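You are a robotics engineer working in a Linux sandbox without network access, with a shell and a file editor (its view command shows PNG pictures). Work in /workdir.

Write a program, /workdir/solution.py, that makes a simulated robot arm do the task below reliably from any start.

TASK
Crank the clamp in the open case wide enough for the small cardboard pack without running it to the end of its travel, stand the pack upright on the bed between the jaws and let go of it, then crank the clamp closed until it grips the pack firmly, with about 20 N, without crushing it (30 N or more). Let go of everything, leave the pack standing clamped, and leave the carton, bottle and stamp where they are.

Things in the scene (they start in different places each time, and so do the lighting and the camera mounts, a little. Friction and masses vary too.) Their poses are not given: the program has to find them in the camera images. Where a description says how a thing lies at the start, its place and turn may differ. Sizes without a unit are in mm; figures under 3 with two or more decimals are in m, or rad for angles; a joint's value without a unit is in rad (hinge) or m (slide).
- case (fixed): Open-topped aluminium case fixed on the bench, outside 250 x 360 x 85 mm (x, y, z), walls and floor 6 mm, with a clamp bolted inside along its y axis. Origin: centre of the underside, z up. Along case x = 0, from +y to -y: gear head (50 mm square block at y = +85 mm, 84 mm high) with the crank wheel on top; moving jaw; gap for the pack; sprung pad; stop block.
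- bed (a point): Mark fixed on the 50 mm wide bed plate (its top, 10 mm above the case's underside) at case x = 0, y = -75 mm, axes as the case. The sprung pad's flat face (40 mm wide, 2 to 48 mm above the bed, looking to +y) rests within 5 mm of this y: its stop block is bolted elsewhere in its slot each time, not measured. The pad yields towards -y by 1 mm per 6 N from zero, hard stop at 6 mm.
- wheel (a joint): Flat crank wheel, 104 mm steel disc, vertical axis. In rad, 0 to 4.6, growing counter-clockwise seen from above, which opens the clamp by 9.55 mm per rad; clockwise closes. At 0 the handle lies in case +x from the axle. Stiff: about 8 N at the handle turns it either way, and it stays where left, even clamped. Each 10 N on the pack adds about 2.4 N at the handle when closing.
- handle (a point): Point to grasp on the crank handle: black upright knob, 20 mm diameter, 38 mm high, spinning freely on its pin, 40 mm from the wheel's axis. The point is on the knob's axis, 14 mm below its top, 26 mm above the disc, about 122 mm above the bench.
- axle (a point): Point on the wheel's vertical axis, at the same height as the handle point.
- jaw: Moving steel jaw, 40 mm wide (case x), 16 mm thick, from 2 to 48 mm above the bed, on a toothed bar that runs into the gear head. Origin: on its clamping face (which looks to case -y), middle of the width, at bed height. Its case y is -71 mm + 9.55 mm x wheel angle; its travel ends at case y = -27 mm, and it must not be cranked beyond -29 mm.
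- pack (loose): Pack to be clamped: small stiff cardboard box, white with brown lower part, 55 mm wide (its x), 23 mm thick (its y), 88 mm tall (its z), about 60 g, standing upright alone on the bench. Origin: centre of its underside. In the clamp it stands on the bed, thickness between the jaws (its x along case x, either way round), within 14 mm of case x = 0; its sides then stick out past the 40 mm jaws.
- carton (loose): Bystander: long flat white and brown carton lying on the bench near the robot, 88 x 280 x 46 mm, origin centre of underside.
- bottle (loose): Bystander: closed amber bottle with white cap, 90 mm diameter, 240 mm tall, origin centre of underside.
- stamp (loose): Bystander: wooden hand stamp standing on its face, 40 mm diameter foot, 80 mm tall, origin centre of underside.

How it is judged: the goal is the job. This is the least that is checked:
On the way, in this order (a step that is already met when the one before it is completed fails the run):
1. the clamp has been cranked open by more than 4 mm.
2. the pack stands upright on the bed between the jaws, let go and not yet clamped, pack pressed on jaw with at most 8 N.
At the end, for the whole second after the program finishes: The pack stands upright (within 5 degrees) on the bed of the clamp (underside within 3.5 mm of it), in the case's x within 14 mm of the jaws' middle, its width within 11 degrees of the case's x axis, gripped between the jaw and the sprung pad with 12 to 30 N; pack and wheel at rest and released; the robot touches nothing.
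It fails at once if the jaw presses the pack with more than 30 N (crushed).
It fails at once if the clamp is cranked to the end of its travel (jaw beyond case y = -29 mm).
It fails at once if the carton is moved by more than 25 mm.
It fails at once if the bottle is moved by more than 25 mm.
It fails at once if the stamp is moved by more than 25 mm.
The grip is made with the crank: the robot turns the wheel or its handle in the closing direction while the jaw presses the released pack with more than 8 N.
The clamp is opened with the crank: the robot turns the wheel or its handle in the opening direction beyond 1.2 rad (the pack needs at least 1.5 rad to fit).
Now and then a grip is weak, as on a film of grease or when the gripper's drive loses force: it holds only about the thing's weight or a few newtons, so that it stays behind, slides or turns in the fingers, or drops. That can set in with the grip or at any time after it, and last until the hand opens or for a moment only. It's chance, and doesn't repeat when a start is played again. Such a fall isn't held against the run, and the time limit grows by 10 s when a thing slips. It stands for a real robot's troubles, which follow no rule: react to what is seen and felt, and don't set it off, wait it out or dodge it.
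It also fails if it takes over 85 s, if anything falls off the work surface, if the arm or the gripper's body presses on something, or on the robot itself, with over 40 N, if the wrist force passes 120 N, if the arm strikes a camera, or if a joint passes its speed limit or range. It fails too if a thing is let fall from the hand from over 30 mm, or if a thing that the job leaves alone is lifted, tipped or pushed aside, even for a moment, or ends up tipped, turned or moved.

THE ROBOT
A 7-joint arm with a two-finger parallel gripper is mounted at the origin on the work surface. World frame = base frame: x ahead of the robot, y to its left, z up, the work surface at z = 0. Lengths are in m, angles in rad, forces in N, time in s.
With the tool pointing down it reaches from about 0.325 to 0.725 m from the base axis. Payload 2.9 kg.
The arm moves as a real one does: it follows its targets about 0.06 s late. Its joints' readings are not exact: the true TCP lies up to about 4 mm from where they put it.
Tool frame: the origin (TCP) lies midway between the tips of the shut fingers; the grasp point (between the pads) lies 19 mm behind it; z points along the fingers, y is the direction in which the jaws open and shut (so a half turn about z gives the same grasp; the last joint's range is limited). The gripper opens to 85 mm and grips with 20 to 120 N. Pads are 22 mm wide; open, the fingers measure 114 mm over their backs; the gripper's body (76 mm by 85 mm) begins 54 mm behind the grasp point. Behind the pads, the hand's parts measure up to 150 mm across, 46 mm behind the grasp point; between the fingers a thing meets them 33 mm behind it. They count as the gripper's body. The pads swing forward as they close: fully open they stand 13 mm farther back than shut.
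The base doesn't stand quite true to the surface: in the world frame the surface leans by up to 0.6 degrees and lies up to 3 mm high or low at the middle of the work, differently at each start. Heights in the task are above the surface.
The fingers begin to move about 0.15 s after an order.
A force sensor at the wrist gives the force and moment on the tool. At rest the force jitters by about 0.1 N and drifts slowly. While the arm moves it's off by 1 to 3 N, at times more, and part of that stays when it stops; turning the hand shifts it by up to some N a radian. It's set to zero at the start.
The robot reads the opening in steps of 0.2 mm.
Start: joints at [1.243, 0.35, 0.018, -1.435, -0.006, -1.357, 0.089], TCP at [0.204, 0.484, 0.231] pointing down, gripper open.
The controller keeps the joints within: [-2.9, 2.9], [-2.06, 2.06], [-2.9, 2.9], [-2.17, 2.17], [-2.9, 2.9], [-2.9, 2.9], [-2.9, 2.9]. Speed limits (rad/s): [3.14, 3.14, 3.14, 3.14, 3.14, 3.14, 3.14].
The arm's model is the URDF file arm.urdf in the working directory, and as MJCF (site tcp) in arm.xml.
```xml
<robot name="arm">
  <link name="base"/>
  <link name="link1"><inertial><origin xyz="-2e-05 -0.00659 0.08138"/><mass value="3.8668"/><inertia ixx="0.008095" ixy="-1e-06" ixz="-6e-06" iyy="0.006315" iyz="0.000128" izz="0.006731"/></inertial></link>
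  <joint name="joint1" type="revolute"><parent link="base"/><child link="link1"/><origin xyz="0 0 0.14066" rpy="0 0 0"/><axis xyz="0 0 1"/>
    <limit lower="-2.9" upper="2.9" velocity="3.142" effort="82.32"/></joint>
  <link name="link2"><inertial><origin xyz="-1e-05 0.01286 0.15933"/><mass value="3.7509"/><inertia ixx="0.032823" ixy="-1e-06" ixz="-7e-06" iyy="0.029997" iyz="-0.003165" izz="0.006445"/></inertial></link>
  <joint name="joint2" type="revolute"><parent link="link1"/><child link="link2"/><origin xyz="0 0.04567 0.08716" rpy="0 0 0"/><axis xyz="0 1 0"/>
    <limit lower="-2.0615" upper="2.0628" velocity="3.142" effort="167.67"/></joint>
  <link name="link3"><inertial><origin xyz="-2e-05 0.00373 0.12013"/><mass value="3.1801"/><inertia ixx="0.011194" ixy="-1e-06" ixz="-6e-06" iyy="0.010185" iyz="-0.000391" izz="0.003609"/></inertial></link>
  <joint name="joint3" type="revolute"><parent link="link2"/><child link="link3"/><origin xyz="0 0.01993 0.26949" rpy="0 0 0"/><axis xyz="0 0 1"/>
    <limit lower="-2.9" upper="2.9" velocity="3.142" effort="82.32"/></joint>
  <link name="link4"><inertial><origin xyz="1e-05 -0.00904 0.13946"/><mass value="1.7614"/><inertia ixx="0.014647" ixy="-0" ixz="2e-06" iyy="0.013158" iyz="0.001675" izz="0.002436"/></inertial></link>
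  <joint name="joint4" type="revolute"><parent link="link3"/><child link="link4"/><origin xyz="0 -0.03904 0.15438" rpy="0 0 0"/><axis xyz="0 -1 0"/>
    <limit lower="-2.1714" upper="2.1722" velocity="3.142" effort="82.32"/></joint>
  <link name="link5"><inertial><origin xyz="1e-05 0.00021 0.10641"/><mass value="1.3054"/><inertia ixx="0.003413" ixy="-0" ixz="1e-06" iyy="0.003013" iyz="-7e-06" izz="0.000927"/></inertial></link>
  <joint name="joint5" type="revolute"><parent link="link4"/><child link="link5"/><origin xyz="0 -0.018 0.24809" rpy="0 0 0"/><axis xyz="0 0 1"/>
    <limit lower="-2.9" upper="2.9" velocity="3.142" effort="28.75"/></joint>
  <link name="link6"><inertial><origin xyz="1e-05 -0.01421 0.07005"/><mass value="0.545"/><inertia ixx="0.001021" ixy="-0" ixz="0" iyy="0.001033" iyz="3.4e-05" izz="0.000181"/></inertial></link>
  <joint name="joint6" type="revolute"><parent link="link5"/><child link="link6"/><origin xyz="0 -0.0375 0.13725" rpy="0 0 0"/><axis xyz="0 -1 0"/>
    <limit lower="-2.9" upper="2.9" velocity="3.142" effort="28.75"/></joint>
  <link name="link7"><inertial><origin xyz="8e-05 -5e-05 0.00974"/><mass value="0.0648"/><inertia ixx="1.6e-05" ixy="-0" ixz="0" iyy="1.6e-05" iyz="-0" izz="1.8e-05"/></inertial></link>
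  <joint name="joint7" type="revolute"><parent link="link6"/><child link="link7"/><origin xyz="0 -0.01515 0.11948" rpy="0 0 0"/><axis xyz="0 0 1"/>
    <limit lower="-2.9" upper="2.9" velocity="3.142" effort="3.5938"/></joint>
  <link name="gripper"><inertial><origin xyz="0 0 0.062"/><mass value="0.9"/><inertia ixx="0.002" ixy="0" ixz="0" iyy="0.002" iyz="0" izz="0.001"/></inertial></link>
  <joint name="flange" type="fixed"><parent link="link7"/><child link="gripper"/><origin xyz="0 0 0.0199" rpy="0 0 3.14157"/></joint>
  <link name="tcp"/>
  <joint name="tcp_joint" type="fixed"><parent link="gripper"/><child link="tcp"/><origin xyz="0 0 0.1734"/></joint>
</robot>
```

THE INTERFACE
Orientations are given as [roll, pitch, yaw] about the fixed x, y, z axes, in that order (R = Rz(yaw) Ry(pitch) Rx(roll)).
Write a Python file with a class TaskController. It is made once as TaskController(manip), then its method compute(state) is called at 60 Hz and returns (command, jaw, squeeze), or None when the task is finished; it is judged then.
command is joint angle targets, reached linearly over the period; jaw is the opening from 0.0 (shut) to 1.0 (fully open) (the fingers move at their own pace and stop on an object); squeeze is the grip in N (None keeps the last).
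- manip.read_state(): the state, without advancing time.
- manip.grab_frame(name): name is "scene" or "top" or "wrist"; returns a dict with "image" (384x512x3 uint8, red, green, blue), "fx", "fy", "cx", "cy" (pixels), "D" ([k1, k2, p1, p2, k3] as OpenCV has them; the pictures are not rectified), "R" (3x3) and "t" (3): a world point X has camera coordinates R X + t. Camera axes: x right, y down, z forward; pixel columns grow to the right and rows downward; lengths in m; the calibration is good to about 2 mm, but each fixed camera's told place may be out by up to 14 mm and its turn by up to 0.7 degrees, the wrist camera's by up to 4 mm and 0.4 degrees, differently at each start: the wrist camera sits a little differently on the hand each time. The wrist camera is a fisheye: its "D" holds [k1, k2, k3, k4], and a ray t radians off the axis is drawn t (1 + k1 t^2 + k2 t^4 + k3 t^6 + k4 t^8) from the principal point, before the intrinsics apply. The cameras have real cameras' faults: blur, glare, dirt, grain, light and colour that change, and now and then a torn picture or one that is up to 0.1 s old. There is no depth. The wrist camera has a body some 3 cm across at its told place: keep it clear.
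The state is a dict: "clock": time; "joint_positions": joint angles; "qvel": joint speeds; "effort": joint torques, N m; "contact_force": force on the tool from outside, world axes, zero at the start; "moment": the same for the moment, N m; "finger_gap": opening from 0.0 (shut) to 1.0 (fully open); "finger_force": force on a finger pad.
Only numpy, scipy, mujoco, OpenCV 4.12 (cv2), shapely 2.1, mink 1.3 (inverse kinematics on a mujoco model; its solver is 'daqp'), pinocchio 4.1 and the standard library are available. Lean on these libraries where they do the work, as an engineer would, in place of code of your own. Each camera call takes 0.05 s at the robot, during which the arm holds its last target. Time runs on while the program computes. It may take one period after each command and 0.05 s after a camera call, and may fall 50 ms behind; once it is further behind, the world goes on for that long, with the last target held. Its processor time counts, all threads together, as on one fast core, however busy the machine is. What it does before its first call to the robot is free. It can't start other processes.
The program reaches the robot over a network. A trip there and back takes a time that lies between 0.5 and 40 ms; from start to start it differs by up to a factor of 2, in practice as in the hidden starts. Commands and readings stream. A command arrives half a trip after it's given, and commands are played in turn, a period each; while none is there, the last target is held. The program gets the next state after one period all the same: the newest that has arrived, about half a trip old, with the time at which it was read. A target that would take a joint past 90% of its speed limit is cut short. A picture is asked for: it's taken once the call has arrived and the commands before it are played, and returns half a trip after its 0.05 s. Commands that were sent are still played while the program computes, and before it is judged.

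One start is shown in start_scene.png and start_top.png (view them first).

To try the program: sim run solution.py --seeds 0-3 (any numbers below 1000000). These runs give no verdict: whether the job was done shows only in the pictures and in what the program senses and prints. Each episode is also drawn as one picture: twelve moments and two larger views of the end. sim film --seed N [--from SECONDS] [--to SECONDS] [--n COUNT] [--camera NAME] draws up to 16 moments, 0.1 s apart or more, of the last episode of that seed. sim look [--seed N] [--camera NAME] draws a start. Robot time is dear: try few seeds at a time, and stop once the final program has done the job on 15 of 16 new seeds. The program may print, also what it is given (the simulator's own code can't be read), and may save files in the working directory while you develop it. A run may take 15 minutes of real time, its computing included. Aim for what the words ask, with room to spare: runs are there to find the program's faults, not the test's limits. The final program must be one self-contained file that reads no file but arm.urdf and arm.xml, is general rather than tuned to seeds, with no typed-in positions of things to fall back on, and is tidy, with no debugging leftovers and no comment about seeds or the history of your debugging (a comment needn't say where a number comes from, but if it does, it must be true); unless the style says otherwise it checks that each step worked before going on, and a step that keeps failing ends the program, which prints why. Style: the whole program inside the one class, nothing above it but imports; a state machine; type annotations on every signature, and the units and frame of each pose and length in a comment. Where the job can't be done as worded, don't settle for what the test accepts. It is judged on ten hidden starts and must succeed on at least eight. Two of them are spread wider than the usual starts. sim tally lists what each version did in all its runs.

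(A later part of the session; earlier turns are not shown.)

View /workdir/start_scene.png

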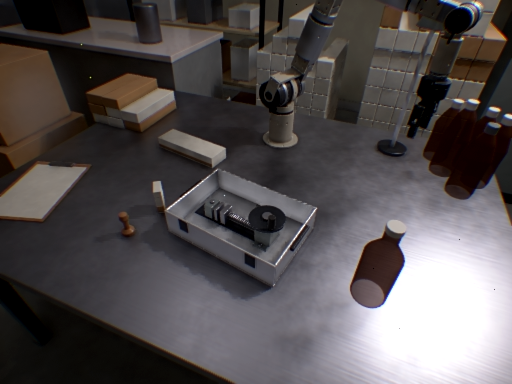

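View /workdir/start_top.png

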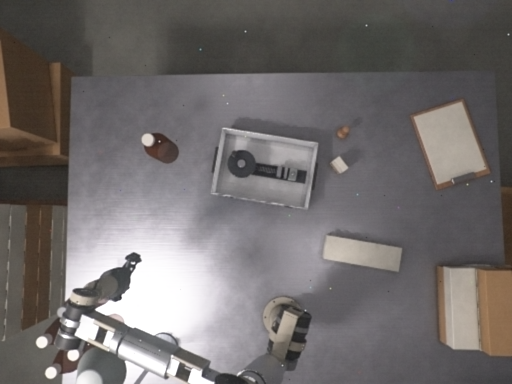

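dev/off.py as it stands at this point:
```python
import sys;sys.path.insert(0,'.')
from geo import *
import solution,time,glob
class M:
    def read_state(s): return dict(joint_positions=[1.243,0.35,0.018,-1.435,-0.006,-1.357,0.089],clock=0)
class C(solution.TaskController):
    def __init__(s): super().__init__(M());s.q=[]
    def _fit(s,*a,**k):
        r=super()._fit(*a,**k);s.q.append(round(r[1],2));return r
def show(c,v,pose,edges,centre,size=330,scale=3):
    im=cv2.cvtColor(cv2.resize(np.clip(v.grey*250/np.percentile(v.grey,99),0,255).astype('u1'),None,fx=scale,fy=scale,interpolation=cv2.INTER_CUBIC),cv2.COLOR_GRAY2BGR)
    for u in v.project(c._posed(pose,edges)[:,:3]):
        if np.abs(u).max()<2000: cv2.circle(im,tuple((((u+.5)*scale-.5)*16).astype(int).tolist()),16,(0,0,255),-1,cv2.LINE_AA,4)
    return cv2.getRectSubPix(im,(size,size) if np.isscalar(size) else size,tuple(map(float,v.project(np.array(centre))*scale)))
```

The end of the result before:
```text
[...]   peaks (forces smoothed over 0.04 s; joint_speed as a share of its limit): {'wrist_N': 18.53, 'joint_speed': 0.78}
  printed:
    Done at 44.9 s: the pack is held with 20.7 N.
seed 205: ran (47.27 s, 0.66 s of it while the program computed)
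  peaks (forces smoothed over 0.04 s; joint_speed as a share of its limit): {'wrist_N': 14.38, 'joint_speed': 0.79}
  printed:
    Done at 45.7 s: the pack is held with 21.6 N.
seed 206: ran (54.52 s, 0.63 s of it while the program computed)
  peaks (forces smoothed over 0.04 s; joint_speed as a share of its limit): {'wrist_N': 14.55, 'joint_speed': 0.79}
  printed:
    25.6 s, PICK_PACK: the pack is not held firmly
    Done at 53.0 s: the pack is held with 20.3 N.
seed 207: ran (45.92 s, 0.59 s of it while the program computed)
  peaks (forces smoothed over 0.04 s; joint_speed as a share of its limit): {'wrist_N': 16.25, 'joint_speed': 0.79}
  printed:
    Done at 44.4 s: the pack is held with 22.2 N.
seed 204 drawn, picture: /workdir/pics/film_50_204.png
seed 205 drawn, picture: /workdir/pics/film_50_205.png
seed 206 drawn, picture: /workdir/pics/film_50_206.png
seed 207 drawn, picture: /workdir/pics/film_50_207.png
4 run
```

```bash
cd /workdir && sim run solution.py --seeds 208-211; cat > dev/mont.py <<'EOF'
import cv2,numpy as np,sys,glob
T=[]
for s in sys.argv[1:]:
    p=max(glob.glob(f'pics/film_*_{s}.png'),key=lambda p:int(p.split('_')[1]));im=cv2.imread(p)
    t=np.hstack([im[675:1125,:600],np.vstack([im[:225,:300],im[450:675,900:]])]);cv2.putText(t,s,(10,440),0,1.2,(0,255,255),2);T.append(t)
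T+=[T[0]*0]*(len(T)%2)
cv2.imwrite('/tmp/m.png',np.vstack([np.hstack(T[i:i+2]) for i in range(0,len(T),2)]))
EOF
python3 dev/mont.py 204 205 206 207 208 209 210 211
```

View /tmp/m.png

```text
seed 208: ran (46.94 s, 0.5 s of it while the program computed)
  peaks (forces smoothed over 0.04 s; joint_speed as a share of its limit): {'wrist_N': 14.55, 'joint_speed': 0.79}
  printed:
    Done at 45.4 s: the pack is held with 20.8 N.
seed 209: ran (47.04 s, 0.62 s of it while the program computed)
  peaks (forces smoothed over 0.04 s; joint_speed as a share of its limit): {'wrist_N': 15.21, 'joint_speed': 0.79}
  printed:
    Done at 45.5 s: the pack is held with 18.5 N.
seed 210: ran (47.85 s, 0.54 s of it while the program computed)
  peaks (forces smoothed over 0.04 s; joint_speed as a share of its limit): {'wrist_N': 14.42, 'joint_speed': 0.79}
  printed:
    Done at 46.3 s: the pack is held with 22.0 N.
seed 211: ran (46.91 s, 0.6 s of it while the program computed)
  peaks (forces smoothed over 0.04 s; joint_speed as a share of its limit): {'wrist_N': 16.6, 'joint_speed': 0.79}
  printed:
    Done at 45.4 s: the pack is held with 20.6 N.
seed 208 drawn, picture: /workdir/pics/film_54_208.png
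seed 209 drawn, picture: /workdir/pics/film_54_209.png
seed 210 drawn, picture: /workdir/pics/film_54_210.png
seed 211 drawn, picture: /workdir/pics/film_54_211.png
4 run
```

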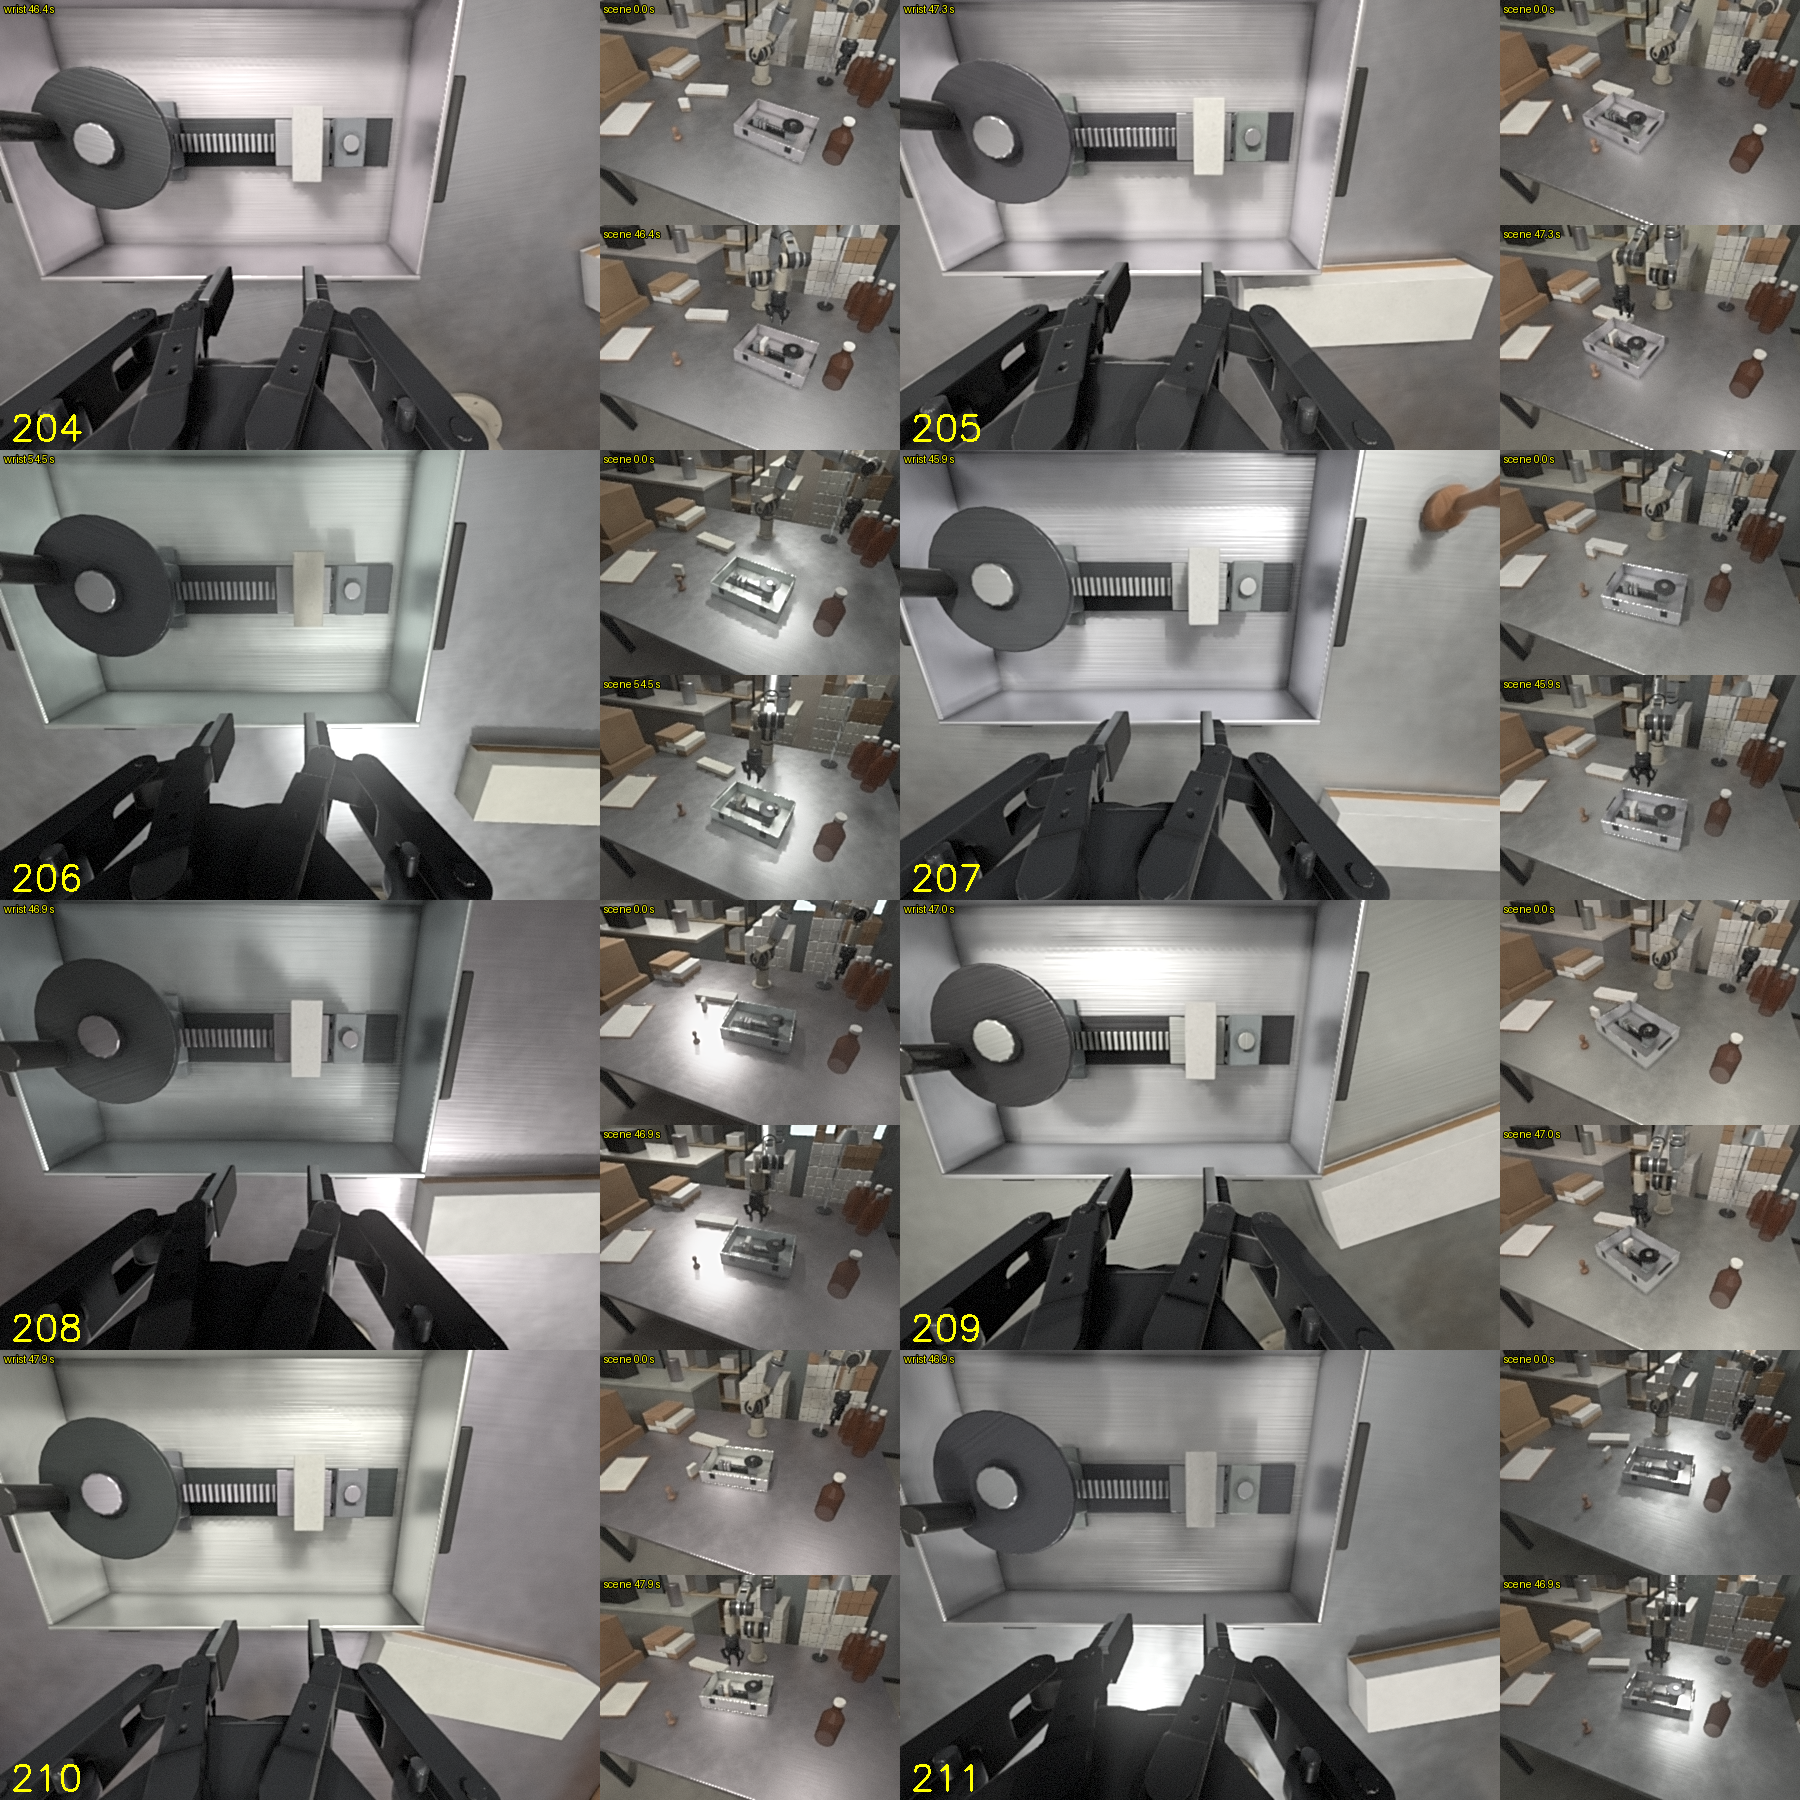

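```bash
cd /workdir && sim run solution.py --seeds 212-215
```

```text
seed 212: ran (48.51 s, 0.72 s of it while the program computed)
  peaks (forces smoothed over 0.04 s; joint_speed as a share of its limit): {'wrist_N': 15.23, 'joint_speed': 0.79}
  printed:
    Done at 47.0 s: the pack is held with 20.2 N.
seed 213: ran (47.05 s, 0.74 s of it while the program computed)
  peaks (forces smoothed over 0.04 s; joint_speed as a share of its limit): {'wrist_N': 14.8, 'joint_speed': 0.79}
  printed:
    Done at 45.5 s: the pack is held with 20.7 N.
seed 214: ran (48.35 s, 0.82 s of it while the program computed)
  peaks (forces smoothed over 0.04 s; joint_speed as a share of its limit): {'wrist_N': 15.39, 'joint_speed': 0.79}
  printed:
    Done at 46.9 s: the pack is held with 20.2 N.
seed 215: ran (46.57 s, 0.6 s of it while the program computed)
  peaks (forces smoothed over 0.04 s; joint_speed as a share of its limit): {'wrist_N': 14.31, 'joint_speed': 0.79}
  printed:
    Done at 45.0 s: the pack is held with 20.4 N.
seed 212 drawn, picture: /workdir/pics/film_58_212.png
seed 213 drawn, picture: /workdir/pics/film_58_213.png
seed 214 drawn, picture: /workdir/pics/film_58_214.png
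seed 215 drawn, picture: /workdir/pics/film_58_215.png
4 run
```

```bash
cd /workdir && sim run solution.py --seeds 216-219; python3 dev/mont.py 212 213 214 215 216 217 218 219; sim tally; md5sum solution.py
```

View /tmp/m.png

```text
seed 216: ran (47.46 s, 0.63 s of it while the program computed)
  peaks (forces smoothed over 0.04 s; joint_speed as a share of its limit): {'wrist_N': 15.09, 'joint_speed': 0.79}
  printed:
    Done at 45.9 s: the pack is held with 19.8 N.
seed 217: ran (59.46 s, 0.7 s of it while the program computed)
  peaks (forces smoothed over 0.04 s; joint_speed as a share of its limit): {'wrist_N': 14.64, 'joint_speed': 0.79}
  printed:
    30.7 s, PICK_PACK: the pack is not held firmly
    Done at 58.0 s: the pack is held with 20.2 N.
seed 218: ran (47.14 s, 0.54 s of it while the program computed)
  peaks (forces smoothed over 0.04 s; joint_speed as a share of its limit): {'wrist_N': 14.9, 'joint_speed': 0.79}
  printed:
    Done at 45.6 s: the pack is held with 20.3 N.
seed 219: ran (49.08 s, 0.77 s of it while the program computed)
  peaks (forces smoothed over 0.04 s; joint_speed as a share of its limit): {'wrist_N': 14.7, 'joint_speed': 0.78}
  printed:
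    Done at 47.6 s: the pack is held with 21.4 N.
seed 216 drawn, picture: /workdir/pics/film_62_216.png
seed 217 drawn, picture: /workdir/pics/film_62_217.png
seed 218 drawn, picture: /workdir/pics/film_62_218.png
seed 219 drawn, picture: /workdir/pics/film_62_219.png
4 run
versions 1-12: 23 runs
version 13, dev/run.py: 1 runs, on seeds 6; peak wrist force 15 N, highest fall 91 mm, largest shift of a thing to be left alone 0 mm
version 14, dev/run.py: 1 runs, on seeds 19; peak wrist force 14 N, highest fall 75 mm, largest shift of a thing to be left alone 0 mm
version 15, dev/run.py: 1 runs, on seeds 19; peak wrist force 14 N, highest fall 92 mm, largest shift of a thing to be left alone 0 mm
version 16, dev/run.py: 1 runs, on seeds 20; peak wrist force 15 N, highest fall 0 mm, largest shift of a thing to be left alone 0 mm
version 17, dev/run.py: 1 runs, on seeds 21; peak wrist force 16 N, highest fall 0 mm, largest shift of a thing to be left alone 0 mm
version 18, dev/run.py: 1 runs, on seeds 19; peak wrist force 16 N, highest fall 78 mm, largest shift of a thing to be left alone 0 mm
version 19, dev/run.py: 1 runs, on seeds 18; peak wrist force 15 N, highest fall 92 mm, largest shift of a thing to be left alone 0 mm
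version 20, solution.py: 8 runs, on seeds 100-107; peak wrist force 16 N, highest fall 0 mm, largest shift of a thing to be left alone 0 mm
version 21, dev/run.py: 1 runs, on seeds 106; peak wrist force 15 N, highest fall 0 mm, largest shift of a thing to be left alone 0 mm
version 22, solution.py: 4 runs, on seeds 200-203; peak wrist force 15 N, highest fall 0 mm, largest shift of a thing to be left alone 0 mm
version 23, dev/run.py: 2 runs, on seeds 200,202; peak wrist force 15 N, highest fall 0 mm, largest shift of a thing to be left alone 0 mm
version 24, solution.py as it stands: 17 runs, on seeds 200,204-219; peak wrist force 18 N, highest fall 0 mm, largest shift of a thing to be left alone 0 mm
8dc77c60fb9976701947d0ba71476c63  solution.py
```

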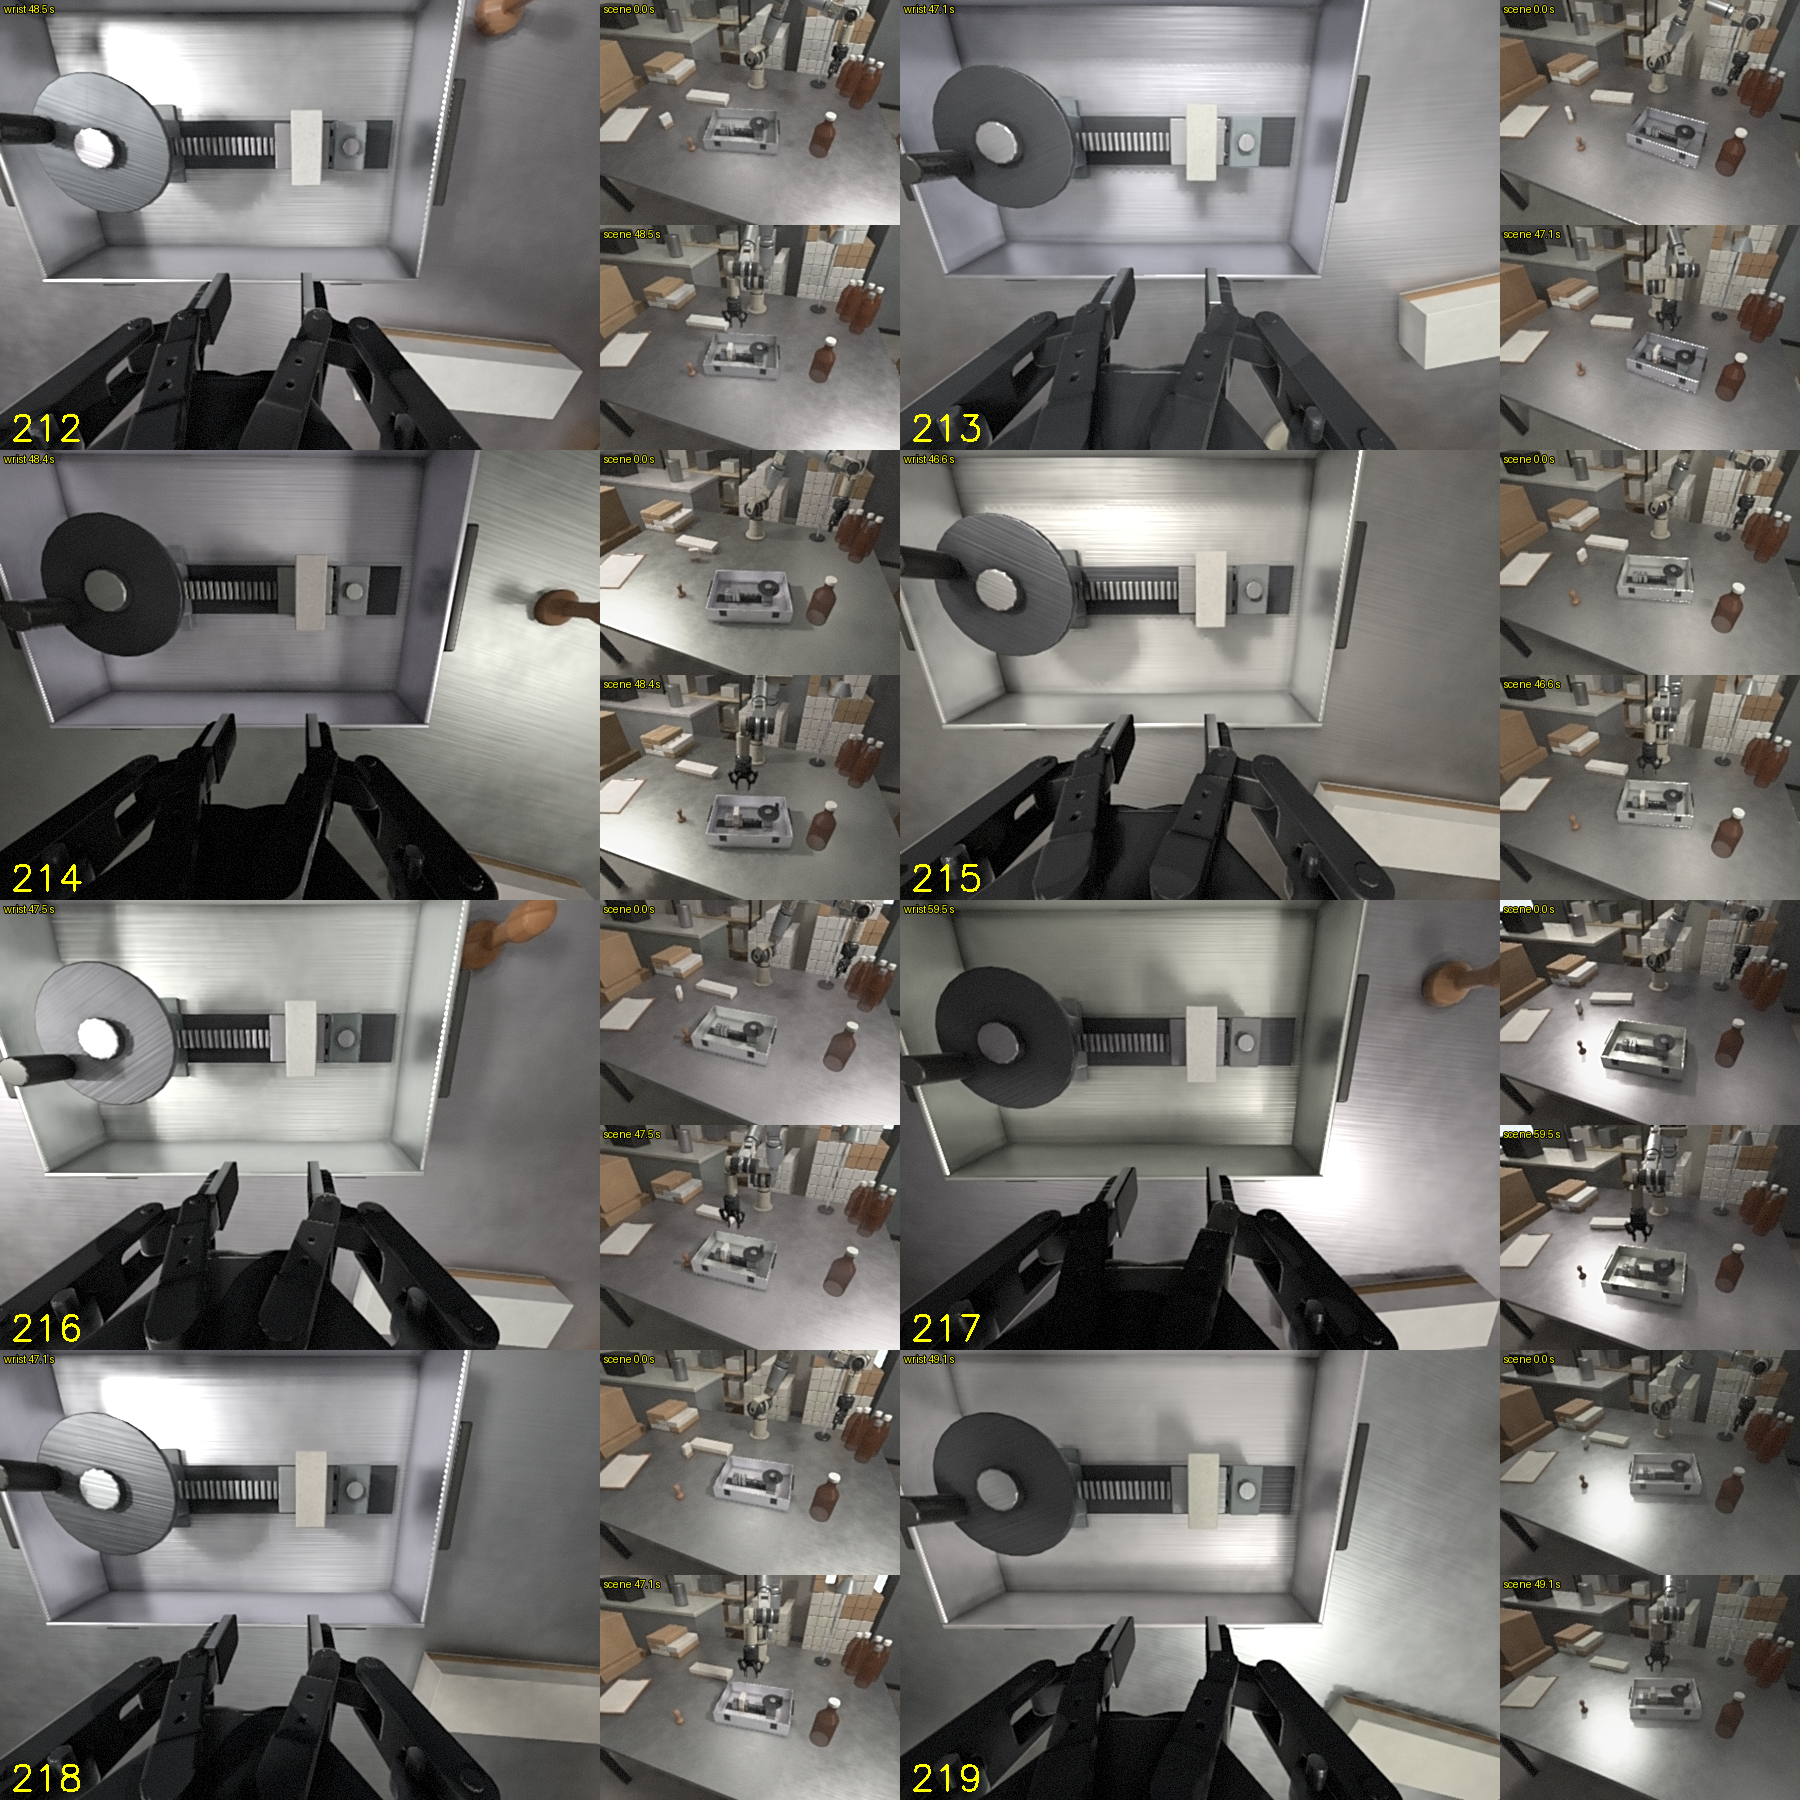

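```bash
cd /workdir && export OMP_NUM_THREADS=1 && cat > dev/t31.py <<'EOF'
from off import *
for p in sorted(glob.glob('dev/data/r_*.pkl')):
    R,L=pickle.load(open(p,'rb'));i=[k for k,r in enumerate(R) if r['state']=='SEARCH_PACK']
    if len(i)<2 or i[1]+3>=len(R): continue
    c=C();r=R[i[0]];c.clamp=r['clamp'].copy();c.pack=r['pack'].copy();c.pack_home=c.pack[:3].copy();c.mounts['wrist'][:]=r['mount']
    pairs=iter([R[i[0]:i[0]+2],R[i[0]+2:i[0]+4]])
    def both(*a):
        return [c.View(x['frames'],c.mounts['wrist']) for x in next(pairs)]
        yield
    c._look_both_sides=both;c._rise=lambda:iter(())
    def run(g):
        try: next(g)
        except StopIteration as e: return e.value.name
        except c.Setback as e: return str(e)
    print(p[9:],run(c._search_pack()),run(c._find_pack()),c.pack.round(3),'logged',R[i[0]+4]['pack'].round(3) if i[0]+4<len(R) else '')
EOF
python3 dev/t31.py; md5sum solution.py; grep -n -i "seed\|debug\|pickle\|open(" solution.py; wc -l solution.py
```

```text
r_f1_0.50_0.15.pkl FIND_PACK STAND_PACK_UP [ 0.576 -0.288  0.007  1.571  0.     1.785] logged [ 0.521 -0.244 -0.005  0.     0.     2.503]
r_f3_0.50_0.15.pkl FIND_PACK STAND_PACK_UP [ 0.552 -0.29   0.008  1.571  0.     2.024] logged [ 0.521 -0.244 -0.005  0.     0.    -1.118]
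r_g1_0.53_0.16.pkl FIND_PACK STAND_PACK_UP [ 0.569 -0.29   0.013  1.571  0.     0.661] logged [ 0.569 -0.29   0.013  1.571  0.     0.661]
r_g2_0.56_0.12.pkl FIND_PACK PICK_PACK [ 0.432 -0.191 -0.003  0.     0.     0.935] logged [ 0.432 -0.191 -0.003  0.     0.     0.935]
r_h1_0.53_0.16.pkl FIND_PACK STAND_PACK_UP [ 0.54  -0.302  0.028  0.     1.571  5.225] logged [ 0.498 -0.309  0.001  0.     0.    -1.581]
r_h2_0.58_0.14.pkl FIND_PACK STAND_PACK_UP [ 0.512 -0.178  0.011  1.571  0.     2.864] logged [ 0.512 -0.178  0.011  1.571  0.     2.864]
r_i1_0.58_0.14.pkl FIND_PACK STAND_PACK_UP [ 0.546 -0.162  0.01   1.571  0.     2.181] logged [ 0.546 -0.162  0.01   1.571  0.     2.181]
r_j1_0.58_0.14.pkl FIND_PACK STAND_PACK_UP [ 0.516 -0.181  0.011  1.571  0.     3.175] logged [ 0.515 -0.205 -0.003  0.     0.     3.175]
r_k1_0.55_0.08.pkl FIND_PACK STAND_PACK_UP [ 0.487 -0.277  0.014  1.571  0.     3.176] logged [ 0.489 -0.342  0.014  1.571  0.     3.176]
8dc77c60fb9976701947d0ba71476c63  solution.py
1133 solution.py
```

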